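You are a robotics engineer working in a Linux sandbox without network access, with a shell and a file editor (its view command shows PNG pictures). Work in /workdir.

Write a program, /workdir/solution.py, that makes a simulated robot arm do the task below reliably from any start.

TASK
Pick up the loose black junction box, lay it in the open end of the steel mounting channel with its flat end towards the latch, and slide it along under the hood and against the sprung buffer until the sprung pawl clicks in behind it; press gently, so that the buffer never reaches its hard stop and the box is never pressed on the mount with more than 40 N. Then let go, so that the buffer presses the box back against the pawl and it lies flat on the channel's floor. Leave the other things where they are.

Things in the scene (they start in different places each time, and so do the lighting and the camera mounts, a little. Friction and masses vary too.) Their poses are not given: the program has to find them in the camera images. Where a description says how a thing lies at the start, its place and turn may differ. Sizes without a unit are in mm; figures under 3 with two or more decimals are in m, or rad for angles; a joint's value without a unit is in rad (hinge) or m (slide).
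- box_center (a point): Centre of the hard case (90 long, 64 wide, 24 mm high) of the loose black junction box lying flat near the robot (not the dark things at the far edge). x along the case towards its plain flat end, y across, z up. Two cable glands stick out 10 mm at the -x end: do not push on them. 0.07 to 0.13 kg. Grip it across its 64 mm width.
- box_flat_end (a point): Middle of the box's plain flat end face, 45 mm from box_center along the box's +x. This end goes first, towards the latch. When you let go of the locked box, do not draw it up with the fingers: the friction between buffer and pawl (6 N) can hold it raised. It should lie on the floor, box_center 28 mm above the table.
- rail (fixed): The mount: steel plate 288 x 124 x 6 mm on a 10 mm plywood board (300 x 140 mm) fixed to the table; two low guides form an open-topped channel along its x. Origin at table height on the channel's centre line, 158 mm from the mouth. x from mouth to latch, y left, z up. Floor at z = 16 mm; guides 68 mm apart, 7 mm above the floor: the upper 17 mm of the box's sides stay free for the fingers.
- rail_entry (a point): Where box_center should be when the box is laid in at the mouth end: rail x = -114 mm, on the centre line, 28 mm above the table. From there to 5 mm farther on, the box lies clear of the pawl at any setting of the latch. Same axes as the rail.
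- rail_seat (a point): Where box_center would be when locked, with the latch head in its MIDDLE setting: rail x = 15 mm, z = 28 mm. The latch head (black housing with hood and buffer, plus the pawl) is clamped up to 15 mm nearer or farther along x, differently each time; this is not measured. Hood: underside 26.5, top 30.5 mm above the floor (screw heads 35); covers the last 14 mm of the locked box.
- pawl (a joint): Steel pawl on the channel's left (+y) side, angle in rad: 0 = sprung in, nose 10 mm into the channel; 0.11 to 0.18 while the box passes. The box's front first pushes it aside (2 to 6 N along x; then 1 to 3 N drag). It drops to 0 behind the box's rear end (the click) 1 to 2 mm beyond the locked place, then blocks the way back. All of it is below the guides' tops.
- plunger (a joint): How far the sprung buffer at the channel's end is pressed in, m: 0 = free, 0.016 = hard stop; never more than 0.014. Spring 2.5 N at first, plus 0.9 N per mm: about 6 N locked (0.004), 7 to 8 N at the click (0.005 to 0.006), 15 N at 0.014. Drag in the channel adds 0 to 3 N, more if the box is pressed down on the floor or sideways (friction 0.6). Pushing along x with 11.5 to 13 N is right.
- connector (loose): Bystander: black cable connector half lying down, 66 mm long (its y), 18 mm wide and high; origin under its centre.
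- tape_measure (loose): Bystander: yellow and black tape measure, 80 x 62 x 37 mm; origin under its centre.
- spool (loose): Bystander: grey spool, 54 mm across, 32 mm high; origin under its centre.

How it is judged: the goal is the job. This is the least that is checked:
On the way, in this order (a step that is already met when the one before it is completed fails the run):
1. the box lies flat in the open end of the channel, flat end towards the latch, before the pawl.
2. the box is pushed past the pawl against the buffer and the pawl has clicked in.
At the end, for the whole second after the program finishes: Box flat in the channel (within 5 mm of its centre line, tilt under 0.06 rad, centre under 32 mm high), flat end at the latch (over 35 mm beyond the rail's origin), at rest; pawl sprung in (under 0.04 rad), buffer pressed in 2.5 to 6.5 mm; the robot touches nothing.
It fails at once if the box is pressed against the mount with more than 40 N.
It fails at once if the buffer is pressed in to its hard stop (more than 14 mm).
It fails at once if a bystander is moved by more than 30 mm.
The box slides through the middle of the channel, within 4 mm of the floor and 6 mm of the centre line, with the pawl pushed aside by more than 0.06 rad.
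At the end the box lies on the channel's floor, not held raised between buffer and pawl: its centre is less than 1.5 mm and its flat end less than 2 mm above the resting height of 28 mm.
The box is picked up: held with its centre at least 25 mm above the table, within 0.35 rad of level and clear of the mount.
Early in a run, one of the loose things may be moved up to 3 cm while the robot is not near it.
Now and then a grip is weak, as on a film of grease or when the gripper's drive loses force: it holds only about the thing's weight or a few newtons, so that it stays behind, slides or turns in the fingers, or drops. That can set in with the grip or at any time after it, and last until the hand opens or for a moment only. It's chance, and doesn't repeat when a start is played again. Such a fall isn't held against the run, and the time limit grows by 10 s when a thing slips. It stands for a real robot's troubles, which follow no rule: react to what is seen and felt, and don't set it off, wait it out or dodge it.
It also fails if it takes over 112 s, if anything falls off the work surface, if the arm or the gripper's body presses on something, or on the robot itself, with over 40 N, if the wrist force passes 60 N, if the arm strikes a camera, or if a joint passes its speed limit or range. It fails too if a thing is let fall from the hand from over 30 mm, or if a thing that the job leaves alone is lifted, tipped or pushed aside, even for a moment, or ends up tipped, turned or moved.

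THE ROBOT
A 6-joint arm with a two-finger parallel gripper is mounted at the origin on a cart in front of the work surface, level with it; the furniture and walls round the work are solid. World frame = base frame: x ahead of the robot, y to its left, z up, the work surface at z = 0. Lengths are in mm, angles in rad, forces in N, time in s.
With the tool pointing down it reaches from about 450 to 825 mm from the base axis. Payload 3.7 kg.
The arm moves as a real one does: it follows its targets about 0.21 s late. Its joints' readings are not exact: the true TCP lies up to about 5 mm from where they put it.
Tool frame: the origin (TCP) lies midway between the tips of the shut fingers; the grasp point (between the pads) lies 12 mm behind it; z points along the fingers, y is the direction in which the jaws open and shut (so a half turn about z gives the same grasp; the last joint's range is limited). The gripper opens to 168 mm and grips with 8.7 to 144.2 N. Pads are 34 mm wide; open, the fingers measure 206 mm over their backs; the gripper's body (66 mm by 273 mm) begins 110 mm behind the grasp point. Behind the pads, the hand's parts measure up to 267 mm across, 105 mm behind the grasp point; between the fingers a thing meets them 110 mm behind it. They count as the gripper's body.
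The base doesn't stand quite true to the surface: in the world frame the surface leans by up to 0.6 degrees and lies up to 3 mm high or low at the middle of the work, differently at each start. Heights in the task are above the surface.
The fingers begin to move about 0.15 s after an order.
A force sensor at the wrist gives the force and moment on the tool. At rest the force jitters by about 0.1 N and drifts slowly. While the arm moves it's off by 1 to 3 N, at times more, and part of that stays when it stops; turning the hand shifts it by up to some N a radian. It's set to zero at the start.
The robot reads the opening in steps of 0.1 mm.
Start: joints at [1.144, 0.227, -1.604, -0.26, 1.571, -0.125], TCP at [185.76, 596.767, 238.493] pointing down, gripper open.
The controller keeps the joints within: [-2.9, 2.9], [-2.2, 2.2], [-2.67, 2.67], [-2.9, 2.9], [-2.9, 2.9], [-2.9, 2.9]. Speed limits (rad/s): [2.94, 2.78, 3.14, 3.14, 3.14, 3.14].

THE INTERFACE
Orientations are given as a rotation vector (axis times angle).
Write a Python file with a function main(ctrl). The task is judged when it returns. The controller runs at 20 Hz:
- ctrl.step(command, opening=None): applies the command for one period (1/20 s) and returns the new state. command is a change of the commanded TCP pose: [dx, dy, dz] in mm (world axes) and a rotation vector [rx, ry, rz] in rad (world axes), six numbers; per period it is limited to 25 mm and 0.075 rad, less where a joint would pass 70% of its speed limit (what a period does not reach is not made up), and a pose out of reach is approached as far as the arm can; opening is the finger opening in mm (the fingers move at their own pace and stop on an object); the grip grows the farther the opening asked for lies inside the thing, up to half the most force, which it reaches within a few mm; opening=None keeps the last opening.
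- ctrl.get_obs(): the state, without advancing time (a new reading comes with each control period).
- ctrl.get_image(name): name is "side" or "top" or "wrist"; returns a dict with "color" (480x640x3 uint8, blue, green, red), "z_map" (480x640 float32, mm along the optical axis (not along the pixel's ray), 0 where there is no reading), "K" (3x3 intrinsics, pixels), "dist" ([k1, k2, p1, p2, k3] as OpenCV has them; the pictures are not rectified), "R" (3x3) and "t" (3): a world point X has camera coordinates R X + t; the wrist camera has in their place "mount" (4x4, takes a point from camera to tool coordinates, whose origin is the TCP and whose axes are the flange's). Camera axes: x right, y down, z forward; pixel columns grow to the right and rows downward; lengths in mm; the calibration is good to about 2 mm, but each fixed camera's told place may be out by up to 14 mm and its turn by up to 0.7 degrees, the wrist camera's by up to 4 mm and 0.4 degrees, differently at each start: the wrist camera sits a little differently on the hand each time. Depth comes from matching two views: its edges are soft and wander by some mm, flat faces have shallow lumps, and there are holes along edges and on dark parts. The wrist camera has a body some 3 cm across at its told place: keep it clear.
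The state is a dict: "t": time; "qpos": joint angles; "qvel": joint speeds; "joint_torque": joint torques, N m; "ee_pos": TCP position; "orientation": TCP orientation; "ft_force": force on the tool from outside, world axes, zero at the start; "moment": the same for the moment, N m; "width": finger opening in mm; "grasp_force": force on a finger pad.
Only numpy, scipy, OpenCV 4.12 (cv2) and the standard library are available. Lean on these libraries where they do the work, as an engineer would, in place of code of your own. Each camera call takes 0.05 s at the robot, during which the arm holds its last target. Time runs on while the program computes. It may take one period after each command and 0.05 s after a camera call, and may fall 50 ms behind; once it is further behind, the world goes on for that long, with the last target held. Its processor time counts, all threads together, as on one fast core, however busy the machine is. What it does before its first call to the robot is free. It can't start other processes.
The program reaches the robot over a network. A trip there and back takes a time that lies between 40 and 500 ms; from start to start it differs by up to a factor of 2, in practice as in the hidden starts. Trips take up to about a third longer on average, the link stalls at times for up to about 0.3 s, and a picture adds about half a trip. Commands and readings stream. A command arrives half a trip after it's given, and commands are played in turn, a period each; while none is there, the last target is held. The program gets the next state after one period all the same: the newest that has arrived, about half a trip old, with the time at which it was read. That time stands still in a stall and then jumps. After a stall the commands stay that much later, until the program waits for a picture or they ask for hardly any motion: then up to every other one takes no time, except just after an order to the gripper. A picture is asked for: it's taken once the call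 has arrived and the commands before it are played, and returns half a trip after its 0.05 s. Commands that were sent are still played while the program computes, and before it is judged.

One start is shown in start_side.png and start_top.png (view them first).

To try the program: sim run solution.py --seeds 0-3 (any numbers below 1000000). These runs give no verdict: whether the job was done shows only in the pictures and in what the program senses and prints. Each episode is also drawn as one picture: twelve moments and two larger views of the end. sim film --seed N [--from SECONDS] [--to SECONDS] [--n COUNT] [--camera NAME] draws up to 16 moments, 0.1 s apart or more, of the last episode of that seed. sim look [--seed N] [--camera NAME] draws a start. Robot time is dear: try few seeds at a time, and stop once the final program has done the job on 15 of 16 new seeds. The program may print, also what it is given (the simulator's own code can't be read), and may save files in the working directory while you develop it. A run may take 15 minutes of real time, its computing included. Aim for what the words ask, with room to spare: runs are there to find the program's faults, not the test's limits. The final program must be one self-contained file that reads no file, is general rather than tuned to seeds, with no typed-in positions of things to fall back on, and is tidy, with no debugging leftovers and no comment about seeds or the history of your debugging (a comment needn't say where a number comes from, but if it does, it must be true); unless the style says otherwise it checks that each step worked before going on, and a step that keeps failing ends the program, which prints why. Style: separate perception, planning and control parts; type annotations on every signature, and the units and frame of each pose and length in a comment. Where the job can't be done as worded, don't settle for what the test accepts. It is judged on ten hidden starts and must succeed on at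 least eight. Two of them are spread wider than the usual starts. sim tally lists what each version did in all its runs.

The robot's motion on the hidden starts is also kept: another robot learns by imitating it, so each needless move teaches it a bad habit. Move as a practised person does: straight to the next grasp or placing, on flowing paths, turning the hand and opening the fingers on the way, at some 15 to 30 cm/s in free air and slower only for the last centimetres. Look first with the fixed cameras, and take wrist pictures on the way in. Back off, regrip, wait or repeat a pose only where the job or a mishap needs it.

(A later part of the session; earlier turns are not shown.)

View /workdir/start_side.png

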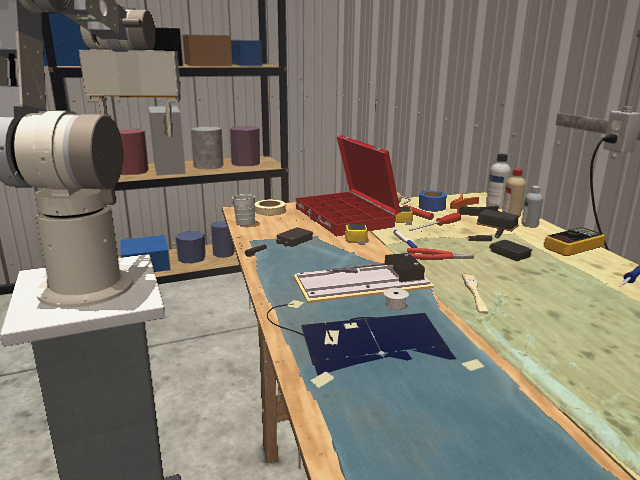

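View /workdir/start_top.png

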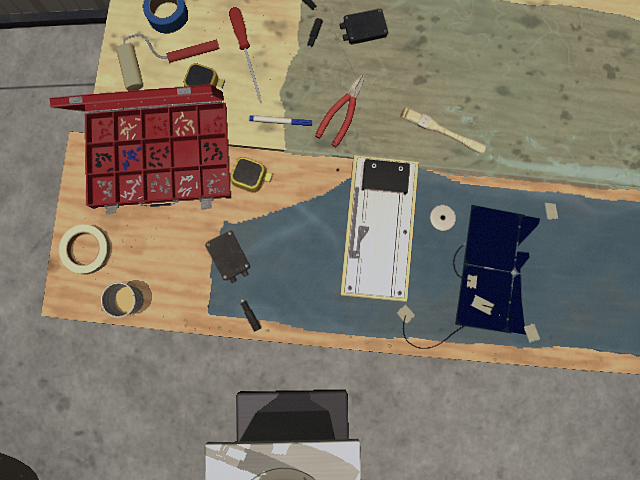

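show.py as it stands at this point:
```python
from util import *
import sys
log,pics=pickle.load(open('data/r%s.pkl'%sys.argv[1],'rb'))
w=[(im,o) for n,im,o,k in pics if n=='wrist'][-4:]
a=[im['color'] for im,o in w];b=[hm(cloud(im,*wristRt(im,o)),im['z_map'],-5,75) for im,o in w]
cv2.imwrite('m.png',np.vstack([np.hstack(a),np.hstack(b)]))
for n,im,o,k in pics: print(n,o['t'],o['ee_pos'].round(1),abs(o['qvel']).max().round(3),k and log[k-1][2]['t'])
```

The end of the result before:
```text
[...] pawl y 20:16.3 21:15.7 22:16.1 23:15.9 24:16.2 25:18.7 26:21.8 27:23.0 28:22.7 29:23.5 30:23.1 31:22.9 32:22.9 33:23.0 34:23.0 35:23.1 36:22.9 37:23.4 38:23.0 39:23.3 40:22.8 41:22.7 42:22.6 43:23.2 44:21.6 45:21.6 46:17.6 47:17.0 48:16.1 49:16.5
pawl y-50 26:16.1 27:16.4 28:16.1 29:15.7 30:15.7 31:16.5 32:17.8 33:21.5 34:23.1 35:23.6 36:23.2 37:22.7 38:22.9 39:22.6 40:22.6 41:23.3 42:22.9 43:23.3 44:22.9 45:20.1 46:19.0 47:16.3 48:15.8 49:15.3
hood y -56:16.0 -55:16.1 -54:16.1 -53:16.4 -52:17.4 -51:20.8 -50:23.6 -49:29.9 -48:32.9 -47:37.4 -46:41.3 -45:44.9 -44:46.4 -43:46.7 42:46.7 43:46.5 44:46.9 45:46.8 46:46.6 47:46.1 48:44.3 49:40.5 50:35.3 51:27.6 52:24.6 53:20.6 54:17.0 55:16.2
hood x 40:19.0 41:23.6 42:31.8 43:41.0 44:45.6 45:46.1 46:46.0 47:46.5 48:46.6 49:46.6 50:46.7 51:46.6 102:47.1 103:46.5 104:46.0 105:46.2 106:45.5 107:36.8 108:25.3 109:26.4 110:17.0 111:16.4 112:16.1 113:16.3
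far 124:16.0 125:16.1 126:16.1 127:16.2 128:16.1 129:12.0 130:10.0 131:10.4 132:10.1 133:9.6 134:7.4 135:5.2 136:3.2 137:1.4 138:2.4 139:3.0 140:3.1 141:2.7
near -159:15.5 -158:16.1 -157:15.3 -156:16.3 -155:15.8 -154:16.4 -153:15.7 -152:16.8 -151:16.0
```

```bash
cd /workdir; cat > lg.py <<'E'
import pickle,sys,numpy as np
from scipy.spatial.transform import Rotation as R
np.set_printoptions(precision=2,suppress=True,linewidth=200)
log,pics=pickle.load(open('data/r%s.pkl'%sys.argv[1],'rb'));a,b,st=float(sys.argv[2]),float(sys.argv[3]),int(sys.argv[4])
c=pics[0][2]['ee_pos'].copy()
M=None
for i,(d,op,o) in enumerate(log):
    c=c+d[:3]
    if a<=o['t']<=b and i%st==0:
        if M is None:
            k=[o2 for _,_,o2 in log if o2['t']<=b][-1];M=R.from_rotvec(k['orientation']).as_matrix()*[1,-1,-1]
        print('%.2f'%o['t'],c@M,o['ee_pos']@M,o['ft_force']@M,op,'%.1f %.1f'%(o['width'],o['grasp_force']))
E
python3 lg.py 71590 7.3 14.2 2
```

```text
7.32 [ 467.97 -142.91   59.45] [482.05 -64.85  69.9 ] [-0.48 -1.36 -1.17] 60.0 63.7 72.1
7.46 [ 466.6  -151.73   57.18] [477.57 -94.27  68.64] [-0.04 -0.91 -0.85] 60.0 63.7 72.1
7.57 [ 465.65 -157.79   54.82] [ 473.62 -112.77   66.06] [ 0.05 -1.24 -1.91] 60.0 63.7 72.1
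7.65 [ 465.16 -160.87   52.46] [ 471.27 -124.68   64.11] [-0.74 -1.31 -1.25] 60.0 63.7 72.1
7.74 [ 465.09 -161.29   51.24] [ 469.6  -135.92   62.07] [-0.24 -1.33 -1.  ] 60.0 63.7 72.1
7.87 [ 465.09 -161.29   51.24] [ 467.48 -147.81   58.6 ] [-0.39 -1.78 -0.89] None 63.7 72.1
8.43 [ 464.92 -161.34   50.64] [ 465.49 -160.68   52.15] [ 0.1  -0.56 -1.3 ] 63.406000000000006 63.7 72.1
8.53 [ 463.86 -161.61   45.81] [ 465.4  -160.85   52.04] [ 0.05 -0.49 -1.49] 63.406000000000006 63.7 72.1
8.64 [ 462.66 -161.91   36.92] [ 465.3  -160.96   51.9 ] [-0.12 -0.35 -1.49] 63.406000000000006 63.7 72.1
8.73 [ 462.13 -162.04   29.52] [ 465.41 -161.14   51.9 ] [-0.21 -0.08 -1.74] 63.406000000000006 63.7 72.1
8.82 [ 461.95 -162.07   24.57] [ 466.13 -162.03   51.69] [ 0.13 -0.3  -0.46] 63.406000000000006 63.9 21.8
8.92 [ 461.91 -162.08   22.09] [ 465.7  -162.5    48.22] [ 0.48 -0.81 -0.21] 63.406000000000006 63.9 21.5
9.01 [ 461.91 -162.08   21.78] [ 464.02 -162.3    41.06] [ 0.62 -0.68 -1.53] None 63.9 21.5
9.11 [ 461.91 -162.07   21.53] [ 462.24 -162.05   32.75] [ 0.52 -0.39 -2.3 ] None 63.9 21.5
9.22 [ 461.91 -162.07   21.28] [ 461.44 -161.69   25.98] [ 0.11  0.12 -1.81] None 63.9 21.5
9.33 [ 461.92 -162.07   21.03] [ 461.4  -161.68   23.16] [-0.35 -0.07 -1.76] None 63.9 21.4
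9.41 [ 461.92 -162.07   20.78] [ 461.82 -161.69   22.78] [-0.48  0.94 -1.51] None 63.9 21.4
9.51 [ 461.92 -162.07   20.53] [ 462.3  -161.71   22.8 ] [-0.33  1.78 -1.12] None 63.9 21.4
9.62 [ 461.92 -162.07   20.28] [ 462.47 -161.71   22.53] [-0.07  2.45 -0.67] None 63.9 21.4
9.72 [ 461.92 -162.07   20.03] [ 462.45 -161.7    22.14] [ 0.18  1.94 -0.81] None 63.9 21.4
9.82 [ 462.67 -162.07   21.11] [ 462.64 -161.73   21.95] [-2.84  4.23  9.58] 63.406000000000006 63.9 21.4
9.91 [ 466.41 -162.07   21.27] [ 462.89 -161.74   21.94] [-3.58  4.74 12.38] 63.406000000000006 63.9 21.4
10.02 [ 473.16 -162.06   21.5 ] [ 463.17 -161.75   21.94] [-4.36  5.64 15.78] 63.406000000000006 63.9 21.4
10.12 [ 482.91 -162.04   21.82] [ 463.34 -161.76   21.92] [-5.01  5.67 20.35] 63.406000000000006 63.9 21.4
10.22 [ 493.91 -162.03   22.16] [ 463.68 -161.77   21.94] [-4.55  6.14 11.89] 63.406000000000006 63.9 21.4
10.31 [ 504.91 -162.02   22.35] [ 465.83 -161.78   21.97] [-3.46  4.09  4.03] 63.406000000000006 63.9 21.5
10.42 [ 515.91 -162.09   22.43] [ 471.69 -161.8    22.02] [-3.53  3.09  0.02] 63.406000000000006 63.9 21.6
10.53 [ 526.91 -162.16   22.5 ] [ 481.61 -161.83   22.09] [-3.64  3.64  1.39] 63.406000000000006 63.9 21.5
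10.62 [ 537.91 -162.24   22.56] [ 490.85 -161.82   22.19] [-1.89  2.06 -2.52] 63.406000000000006 63.9 21.5
10.73 [ 548.19 -162.32   22.6 ] [ 502.36 -161.81   22.28] [-0.95  2.82 -2.07] 63.406000000000006 63.9 21.5
10.83 [ 556.36 -162.38   22.64] [ 513.24 -161.83   22.34] [-2.42  3.37 -1.18] 63.406000000000006 63.9 21.5
10.88 [ 562.37 -162.43   22.66] [ 518.72 -161.84   22.37] [-1.9   3.21 -1.2 ] 63.406000000000006 63.9 21.5
11.02 [ 566.15 -162.46   22.68] [ 533.33 -161.86   22.47] [-2.08  3.61  1.15] 63.406000000000006 63.9 21.5
11.08 [ 568.03 -162.45   22.7 ] [ 540.31 -161.87   22.52] [-2.44  4.65  1.52] 63.406000000000006 63.9 21.5
11.23 [ 569.83 -162.4    22.72] [ 553.57 -161.88   22.61] [-2.96  4.46  4.97] 63.406000000000006 63.9 21.5
11.33 [ 571.63 -162.37   22.77] [ 559.93 -161.88   22.66] [-2.95  4.4   4.97] 63.406000000000006 63.9 21.5
11.43 [ 573.43 -162.34   22.83] [ 563.82 -161.89   22.69] [-2.74  4.22  4.74] 63.406000000000006 63.9 21.5
11.53 [ 575.23 -162.33   22.87] [ 566.74 -161.89   22.71] [-2.92  4.03  2.98] 63.406000000000006 63.9 21.4
11.63 [ 577.03 -162.33   22.89] [ 568.78 -161.9    22.74] [-2.29  3.48  1.23] 63.406000000000006 63.9 21.4
11.73 [ 578.83 -162.34   22.91] [ 570.66 -161.91   22.78] [-1.87  3.95 -1.3 ] 63.406000000000006 63.9 21.5
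11.82 [ 580.63 -162.34   22.91] [ 572.25 -161.91   22.85] [-2.01  3.71 -2.07] 63.406000000000006 63.9 21.4
11.91 [ 582.43 -162.34   22.9 ] [ 574.03 -161.91   22.98] [-4.26  4.63 -0.64] 63.406000000000006 63.9 21.4
12.02 [ 584.23 -162.3    22.91] [ 575.76 -161.92   22.89] [-6.31  5.01  0.07] 63.406000000000006 63.9 21.4
12.13 [ 586.03 -162.25   22.93] [ 577.71 -161.93   22.84] [-7.85  5.59  3.03] 63.406000000000006 63.9 21.5
12.18 [ 587.3  -162.18   22.96] [ 578.57 -161.93   22.84] [-9.37  5.5   4.19] 63.406000000000006 63.9 21.5
12.32 [ 587.3  -162.1    22.99] [ 581.05 -161.94   22.84] [-11.15   6.25   6.39] 63.406000000000006 63.9 21.5
12.43 [ 587.3  -161.98   23.07] [ 582.92 -161.94   22.85] [-13.48   6.59   8.31] 63.406000000000006 63.9 21.5
12.52 [ 587.3  -161.86   23.18] [ 584.33 -161.95   22.86] [-14.86   6.59  10.13] 63.406000000000006 63.9 21.5
12.63 [ 587.31 -161.73   23.33] [ 585.66 -161.94   22.86] [-16.18   6.77  11.92] 63.406000000000006 63.9 21.5
12.73 [ 587.31 -161.6    23.5 ] [ 585.99 -161.94   22.88] [-16.54   6.34  10.88] 63.406000000000006 63.9 21.5
12.83 [ 587.31 -161.5    23.65] [ 586.01 -161.94   22.88] [-16.48   5.66  10.15] 63.406000000000006 63.9 21.5
12.93 [ 587.3  -161.42   23.79] [ 586.   -161.93   22.89] [-15.89   5.26   9.75] 63.406000000000006 63.9 21.4
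12.99 [ 587.3  -161.36   23.92] [ 586.   -161.93   22.89] [-15.6    4.88   9.64] 63.406000000000006 63.9 21.4
13.13 [ 587.3  -161.32   24.05] [ 585.99 -161.92   22.9 ] [-14.7    4.04   9.74] 63.406000000000006 63.9 21.5
13.23 [ 587.3  -161.3    24.18] [ 585.99 -161.92   22.9 ] [-14.2    3.57   9.56] 63.406000000000006 63.9 21.5
13.33 [ 587.3  -161.3    24.29] [ 585.97 -161.9    22.93] [-11.66   2.72   5.86] 63.406000000000006 63.9 21.5
13.43 [ 587.3  -161.3    24.35] [ 585.88 -161.9    22.94] [-11.62   2.54   4.98] 63.406000000000006 63.9 21.5
13.53 [ 587.3  -161.31   24.39] [ 585.77 -161.89   22.95] [-11.54   2.4    3.77] 63.406000000000006 63.9 21.5
13.64 [ 587.3  -161.31   24.41] [ 585.65 -161.89   22.98] [-11.54   2.48   3.03] 63.406000000000006 63.9 21.5
13.72 [ 587.3  -161.31   24.43] [ 585.59 -161.89   23.  ] [-11.8    2.36   2.53] 63.406000000000006 63.9 21.5
13.83 [ 587.3  -161.31   24.44] [ 585.53 -161.89   23.02] [-11.66   2.42   2.3 ] 63.406000000000006 63.9 21.5
13.93 [ 587.3  -161.31   24.45] [ 585.5  -161.89   23.02] [-11.69   2.42   1.94] 63.406000000000006 63.9 21.5
14.00 [ 587.3  -161.31   24.47] [ 585.49 -161.89   23.03] [-11.81   2.33   2.  ] 63.406000000000006 63.9 21.5
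14.12 [ 587.3  -161.31   24.48] [ 585.47 -161.89   23.04] [-11.66   2.44   1.83] 63.406000000000006 63.9 21.5
```

```bash
cd /workdir; sed -i "s/o\['ft_force'\]@M,/o['ft_force']@M,o['moment']@M,/" lg.py; python3 lg.py 71590 8.9 12 3; for k in 71590 51685 56434; do python3 show.py $k; done; python3 lg.py 51685 8.6 12.8 4
```

```text
9.01 [ 461.92 -162.25   20.25] [ 464.11 -162.43   39.52] [ 0.61 -0.68 -1.53] [-0.02  0.02 -0.  ] None 63.9 21.5
9.16 [ 461.92 -162.25   19.87] [ 461.73 -162.1    27.82] [ 0.11 -0.48 -1.86] [-0.03  0.03  0.  ] None 63.9 21.5
9.33 [ 461.92 -162.25   19.5 ] [ 461.42 -161.85   21.63] [-0.35 -0.08 -1.76] [ 0.15  0.05 -0.03] None 63.9 21.4
9.46 [ 461.92 -162.25   19.12] [ 462.12 -161.87   21.26] [-0.51  1.3  -1.3 ] [ 0.49  0.12 -0.1 ] None 63.9 21.4
9.62 [ 461.92 -162.25   18.75] [ 462.48 -161.88   21.  ] [-0.08  2.44 -0.68] [ 0.76  0.06 -0.13] None 63.9 21.4
9.78 [ 461.92 -162.24   18.37] [ 462.53 -161.9    20.43] [-2.61  3.8   8.18] [ 1.49  0.85 -0.17] None 63.9 21.4
9.91 [ 466.42 -162.24   19.72] [ 462.89 -161.91   20.41] [-3.53  4.77 12.39] [ 1.89  1.17 -0.23] 63.406000000000006 63.9 21.4
10.07 [ 477.67 -162.23   20.05] [ 463.33 -161.93   20.39] [-4.52  5.93 18.53] [ 2.34  1.55 -0.26] 63.406000000000006 63.9 21.4
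10.22 [ 493.92 -162.21   20.49] [ 463.69 -161.94   20.4 ] [-4.5   6.16 11.9 ] [ 2.3   1.36 -0.28] 63.406000000000006 63.9 21.4
10.36 [ 510.42 -162.24   20.67] [ 468.1  -161.96   20.44] [-2.71  3.54  1.59] [ 1.29  0.64 -0.2 ] 63.406000000000006 63.9 21.5
10.53 [ 526.92 -162.36   20.7 ] [ 481.62 -162.01   20.48] [-3.63  3.65  1.4 ] [ 1.21  0.97 -0.32] 63.406000000000006 63.9 21.5
10.68 [ 543.32 -162.49   20.72] [ 496.12 -162.01   20.56] [-2.2   2.48 -2.11] [ 0.84  0.48 -0.31] 63.406000000000006 63.9 21.5
10.83 [ 556.37 -162.6    20.72] [ 513.25 -162.02   20.6 ] [-2.42  3.37 -1.17] [ 0.88  0.48 -0.28] 63.406000000000006 63.9 21.5
10.97 [ 564.56 -162.67   20.72] [ 527.89 -162.06   20.64] [-2.06  3.41  0.2 ] [ 1.15  0.6  -0.28] 63.406000000000006 63.9 21.5
11.08 [ 568.04 -162.67   20.74] [ 540.32 -162.08   20.67] [-2.43  4.66  1.52] [ 1.39  0.73 -0.27] 63.406000000000006 63.9 21.5
11.28 [ 570.74 -162.61   20.78] [ 556.49 -162.1    20.71] [-2.78  4.52  4.1 ] [ 1.53  0.88 -0.26] 63.406000000000006 63.9 21.5
11.43 [ 573.44 -162.57   20.85] [ 563.83 -162.11   20.74] [-2.72  4.23  4.75] [ 1.51  0.9  -0.23] 63.406000000000006 63.9 21.5
11.58 [ 576.14 -162.55   20.89] [ 567.82 -162.11   20.77] [-2.74  3.68  2.42] [ 1.21  0.74 -0.19] 63.406000000000006 63.9 21.4
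11.73 [ 578.84 -162.56   20.9 ] [ 570.68 -162.13   20.8 ] [-1.88  3.95 -1.3 ] [ 1.19  0.55 -0.23] 63.406000000000006 63.9 21.5
11.86 [ 581.54 -162.57   20.89] [ 573.09 -162.13   20.94] [-1.76  3.99 -1.98] [ 1.22  0.53 -0.22] 63.406000000000006 63.9 21.5
top 0.225 [185.7 596.6 238. ] 0.003 0
wrist 3.9 [496.4 139.3  92.3] 0.02 3.5417
wrist 8.275 [ 453.1 -191.1   55.6] 0.011 7.9167
wrist 19.75 [ 529.1 -197.7  107.5] 0.012 19.4333
top 0.25 [185.6 596.3 237.6] 0.002 0
wrist 3.8333 [528.  191.1 102.3] 0.019 3.55
wrist 7.8333 [504.6 -57.1  59.3] 0.014 7.5417
wrist 14.6333 [591.4 -81.6 109.4] 0.015 14.3083
top 0.2917 [185.6 596.4 238. ] 0.003 0
wrist 3.9667 [478.1 123.5  83.2] 0.027 3.5667
wrist 8.2583 [ 549.7 -195.6   43.9] 0.006 7.8583
wrist 14.875 [ 640.6 -222.6  112.7] 0.018 14.4917
8.61 [499.19  82.5   26.42] [498.85  82.84  36.38] [-0.19 -0.34 -2.43] [-0.03  0.   -0.  ] None 63.9 21.4
8.79 [499.19  82.5   25.92] [498.38  83.06  28.54] [-0.21 -0.36 -1.22] [-0.03 -0.    0.01] None 63.9 21.4
9.01 [499.19  82.49  25.42] [499.65  82.96  28.09] [-0.38 -0.25 -0.75] [-0.03 -0.03 -0.01] None 63.9 21.4
9.17 [499.19  82.49  24.92] [499.6   82.96  27.47] [-0.16 -0.52 -1.07] [-0.03 -0.02 -0.  ] None 63.9 21.4
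9.39 [499.19  82.49  24.42] [499.35  82.98  26.46] [-0.21 -0.35 -0.82] [-0.02 -0.01 -0.01] None 63.9 21.4
9.61 [503.69  82.49  25.27] [499.8   82.99  26.34] [-2.91 -0.53  8.79] [-0.04  0.84 -0.01] 63.406000000000006 63.9 21.4
9.78 [520.19  82.48  25.55] [500.1   83.01  26.33] [-4.47 -0.68 13.57] [-0.08  1.29 -0.  ] 63.406000000000006 63.9 21.4
10.02 [542.19  82.47  25.79] [503.27  83.03  26.37] [-2.58 -0.12  3.32] [-0.02  0.47 -0.01] 63.406000000000006 63.9 21.4
10.19 [564.19  82.45  25.85] [514.87  83.1   26.41] [-1.58 -1.01  0.37] [-0.04  0.18  0.  ] 63.406000000000006 63.9 21.4
10.39 [586.19  82.44  25.93] [535.19  82.91  26.47] [-3.86 -2.32  5.35] [-0.42  0.86 -0.01] 63.406000000000006 63.9 21.5
10.59 [604.6   82.43  26.01] [556.94  82.98  26.55] [-2.41 -2.43  4.51] [-0.48  0.56 -0.01] 63.406000000000006 63.9 21.5
10.79 [614.35  82.42  26.08] [578.89  83.12  26.61] [-2.22 -2.77  4.94] [-0.47  0.57  0.04] 63.406000000000006 63.9 21.5
11.01 [618.02  82.42  26.22] [600.02  83.23  26.66] [-2.54 -1.53  8.17] [-0.07  0.81  0.11] 63.406000000000006 63.9 21.4
11.22 [621.62  82.41  26.43] [612.16  83.32  26.7 ] [-3.09 -0.59  8.67] [0.11 0.89 0.16] 63.406000000000006 63.9 21.4
11.41 [625.22  82.41  26.59] [617.01  83.36  26.72] [-2.78 -0.42  5.45] [0.14 0.74 0.18] 63.406000000000006 63.9 21.4
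11.60 [628.82  82.41  26.65] [620.35  83.38  26.73] [-2.41  0.05  1.64] [0.16 0.5  0.19] 63.406000000000006 63.9 21.4
11.80 [632.42  82.41  26.66] [623.73  83.4   26.86] [-2.28  1.64 -0.69] [0.55 0.48 0.22] 63.406000000000006 63.9 21.3
12.00 [636.02  82.41  26.65] [627.58  83.42  27.28] [-4.4   2.58 -0.13] [0.86 1.26 0.3 ] 63.406000000000006 63.9 21.3
12.20 [637.11  82.4   26.66] [630.89  83.44  27.15] [-7.58  2.84  2.61] [0.96 1.97 0.29] 63.406000000000006 63.9 21.3
12.38 [637.97  82.4   26.69] [633.93  83.48  27.1 ] [-9.78  3.14  3.92] [0.97 2.48 0.16] 63.406000000000006 63.9 21.3
12.60 [637.98  82.4   26.75] [636.1   83.5   26.84] [-11.62   2.9    4.52] [0.98 2.93 0.18] 63.406000000000006 63.9 21.3
```

```bash
cd /workdir; cat > col.py <<'E'
exec(open('res.py').read().split('rows=[]')[0])
out=[]
for k in sys.argv[1:]:
    log,pics=pickle.load(open('data/r%s.pkl'%k,'rb'))
    top=fixed_view(pics[0][1]);rail=find_rail(top,find_table(top))
    W=[(im,o) for n,im,o,_ in pics[1:] if n=='wrist']
    vs=[wrist_view(im,tool(o),o['width']) for im,o in W]
    rail.pose=shifted(rail.pose,view_offset(top,vs[0]))
    for v,(im,o) in list(zip(vs,W))[:3]:
        cam=tool(o)@im['mount'];err=to_local(tool(o),v.eye)-im['mount'][:3,3];cam[:3,3]=v.eye
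        if v is vs[0]: print(k,'mount err',err);continue
        rail=refine_rail(v,rail)
        def ortho(pose,xs,ys,z):
            X,Y=np.meshgrid(xs,ys,indexing='ij');P=to_local(cam,to_parent(pose,np.c_[X.ravel(),Y.ravel(),np.full(X.size,z)]))
            uv=cv2.projectPoints(P,np.zeros(3),np.zeros(3),im['K'],im['dist'])[0].reshape(*X.shape,2).astype(np.float32)
            return cv2.remap(im['color'].astype(np.float32),uv,None,cv2.INTER_LINEAR)
        xs=np.arange(-80,26,1.);ys=np.arange(-80,80.01,.25);c=ortho(rail.pose,xs,ys,16)
        red=(c[...,2]-c[...,0])/(c[...,2]+c[...,0]+20);g=ndimage.gaussian_filter(red,(2,2),order=(0,1))
        L=[]
        for sg in (1,-1):
            w=abs(ys-62*sg)<4.5;e=ys[w][(g[:,w]*sg).argmax(1)];p=np.polyfit(xs,e,1);L.append(p)
        print('  mount',err,'L',L[0],'R',L[1],'centre at entry %.2f seat %.2f'%tuple(np.polyval((L[0]+L[1])/2,[-112,15])))
        if v is vs[1]:
            b=find_box(v,rail,tool(o)@HAND_DOWN);print('  box in hand',sh(relative(tool(o)@HAND_DOWN,b)))
            c=ortho(rail.pose,np.arange(35,-90,-1/3),np.arange(80,-80,-1/3),16).astype(np.uint8)
            for y in (62,-62): c[::6,(80-y)*3]=(0,0,255)
            c2=ortho(tool(o)@HAND_DOWN,np.arange(65,-60,-1/3),np.arange(80,-80,-1/3),relative(tool(o)@HAND_DOWN,b)[2,3]+12).astype(np.uint8)
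            for y in (32,-32): c2[::6,(80-y)*3]=(0,0,255)
            out.append(np.vstack([c,c2]))
cv2.imwrite('m.png',np.hstack(out))
E
python3 col.py 56079 51685 71590 56434
```

View /workdir/m.png

```text
56079 mount err [3.126 2.128 0.033]
  mount [ 3.102  2.135 -0.05 ] L [-0.    61.158] R [ -0.001 -61.555] centre at entry -0.12 seat -0.21
  box in hand [-0.122  0.354  0.417 -0.     0.004 -0.001]
  mount [ 3.292  2.145 -0.043] L [ 0.036 62.642] R [ -0.005 -60.   ] centre at entry -0.46 seat 1.56
51685 mount err [ 4.76  -0.998 -1.29 ]
  mount [ 4.529 -1.111 -1.377] L [ 0.002 61.286] R [ -0.    -61.817] centre at entry -0.37 seat -0.25
  box in hand [-0.808  0.199  1.942 -0.001  0.001  0.   ]
  mount [ 4.626 -0.992 -1.301] L [ 0.038 62.567] R [  0.002 -60.512] centre at entry -1.25 seat 1.33
71590 mount err [ 1.297 -0.17   1.26 ]
  mount [ 1.302 -0.375  1.212] L [-0.008 60.902] R [ -0.    -61.487] centre at entry 0.19 seat -0.36
  box in hand [ 0.7    0.239  1.223 -0.009  0.     0.003]
  mount [ 1.378 -0.153  1.247] L [ 0.03  63.877] R [ -0.006 -59.296] centre at entry 0.93 seat 2.47
56434 mount err [ 1.203 -0.288 -4.246]
  mount [ 1.157 -0.404 -4.322] L [ 0.   61.75] R [ -0.   -61.75] centre at entry 0.00 seat 0.00
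  box in hand [ 0.341  0.079  1.134  0.009  0.003 -0.   ]
  mount [ 1.163 -0.36  -4.303] L [ 0.042 63.2  ] R [ -0.    -60.429] centre at entry -0.97 seat 1.70
```

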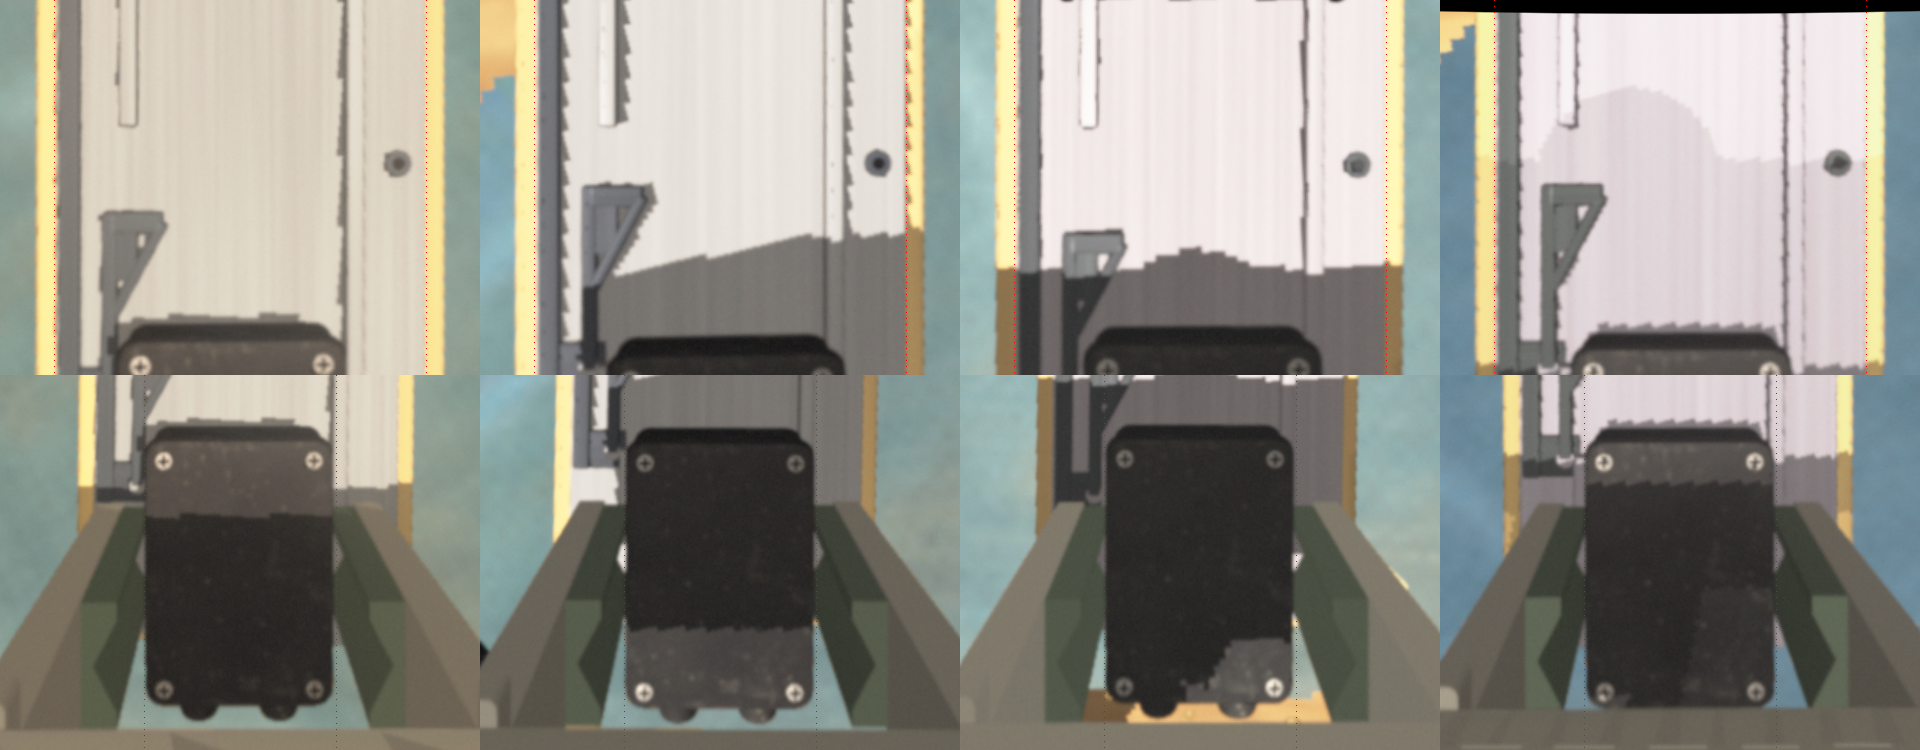

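```bash
cd /workdir; cat > probe3_main.py <<'E'

def main(ctrl):
    np.set_printoptions(precision=3,suppress=True,linewidth=200)
    def sh(p): return np.r_[p[:3,3],euler(p)]
    arm=Arm(ctrl);top=fixed_view(ctrl.get_image('top'));rail=find_rail(top,find_table(top))
    g=hand_over(upright(in_channel(rail,-112,0,45)))
    arm.follow(plan_path(arm.target,g,arrive=[0,150,100]),64)
    def pic(tag):
        t0=arm.state['t'];im=ctrl.get_image('wrist');arm.state=ctrl.get_obs();return tag,t0,im,arm.tool,arm.state
    P=[]
    arm.hold(1.);P.append(pic('rest from +y'))
    for sg,h in ((-1,.15),(1,0),(1,.15)):
        arm.follow(plan_path(arm.target,shifted(g,[0,sg*60,0])));arm.follow(plan_path(arm.target,g));arm.hold(h);P.append(pic('moving from %d hold %.2f'%(sg,h)))
        arm.hold(.8);P.append(pic('rest'))
    g2=shifted(g,[85,-6,50]);arm.follow(plan_path(arm.target,g2));arm.hold(1.);P.append(pic('rest far'))
    for tag,t0,im,tool,s in P:
        v=wrist_view(im,tool,s['width'])
        if tag=='rest from +y': rail.pose=shifted(rail.pose,view_offset(top,v))
        rail.measured=False;rail=refine_rail(v,rail);print('%-26s'%tag,'%.3f %.3f'%(t0,s['t']),tool[:3,3],s['qvel'][0].round(3),sh(rail.pose),'%.2f'%rail.latch)
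E
python3 - <<'E'
s=open('solution.py').read();s=s[:s.index('def main')]
open('probe3.py','w').write(s+open('probe3_main.py').read())
E
sim run probe3.py --seeds 3
```

```text
seed 3: ran (19.84 s, 0.75 s of it while the program computed)
  peaks (forces smoothed over 0.04 s; joint_speed as a share of its limit): {'wrist_N': 1.36, 'joint_speed': 0.25}
  printed:
    rest from +y               5.225 5.550 [ 450.265 -199.842   74.993] -0.0 [ 561.193 -198.511   -0.003   -0.075   -0.013    0.005] -11.21
    moving from -1 hold 0.15   7.392 7.708 [ 450.319 -200.742   74.953] 0.007 [ 561.616 -197.192   -0.173   -0.077   -0.012    0.005] -11.57
    rest                       8.533 8.883 [ 450.259 -199.843   74.977] -0.003 [ 561.507 -198.479   -0.054   -0.076   -0.012    0.005] -11.26
    moving from 1 hold 0.00    10.600 10.983 [ 450.18  -198.413   74.917] -0.019 [ 562.292 -203.016    0.117   -0.075   -0.013    0.005] -12.11
    rest                       11.783 12.150 [ 450.258 -199.841   74.977] -0.003 [ 561.445 -198.57     0.022   -0.077   -0.013    0.005] -11.52
    moving from 1 hold 0.15    13.967 14.367 [ 450.364 -199.175   75.067] -0.001 [ 561.577 -199.44     0.153   -0.075   -0.013    0.005] -11.43
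    rest                       15.125 15.500 [ 450.257 -199.841   74.976] 0.002 [ 561.425 -198.525   -0.007   -0.076   -0.013    0.005] -11.16
    rest far                   17.575 17.917 [ 535.262 -205.821  124.974] -0.002 [ 561.845 -197.643    0.247   -0.08    -0.01     0.007] -12.92
seed 3 drawn, picture: /workdir/pics/film_7_3.png
1 run
```

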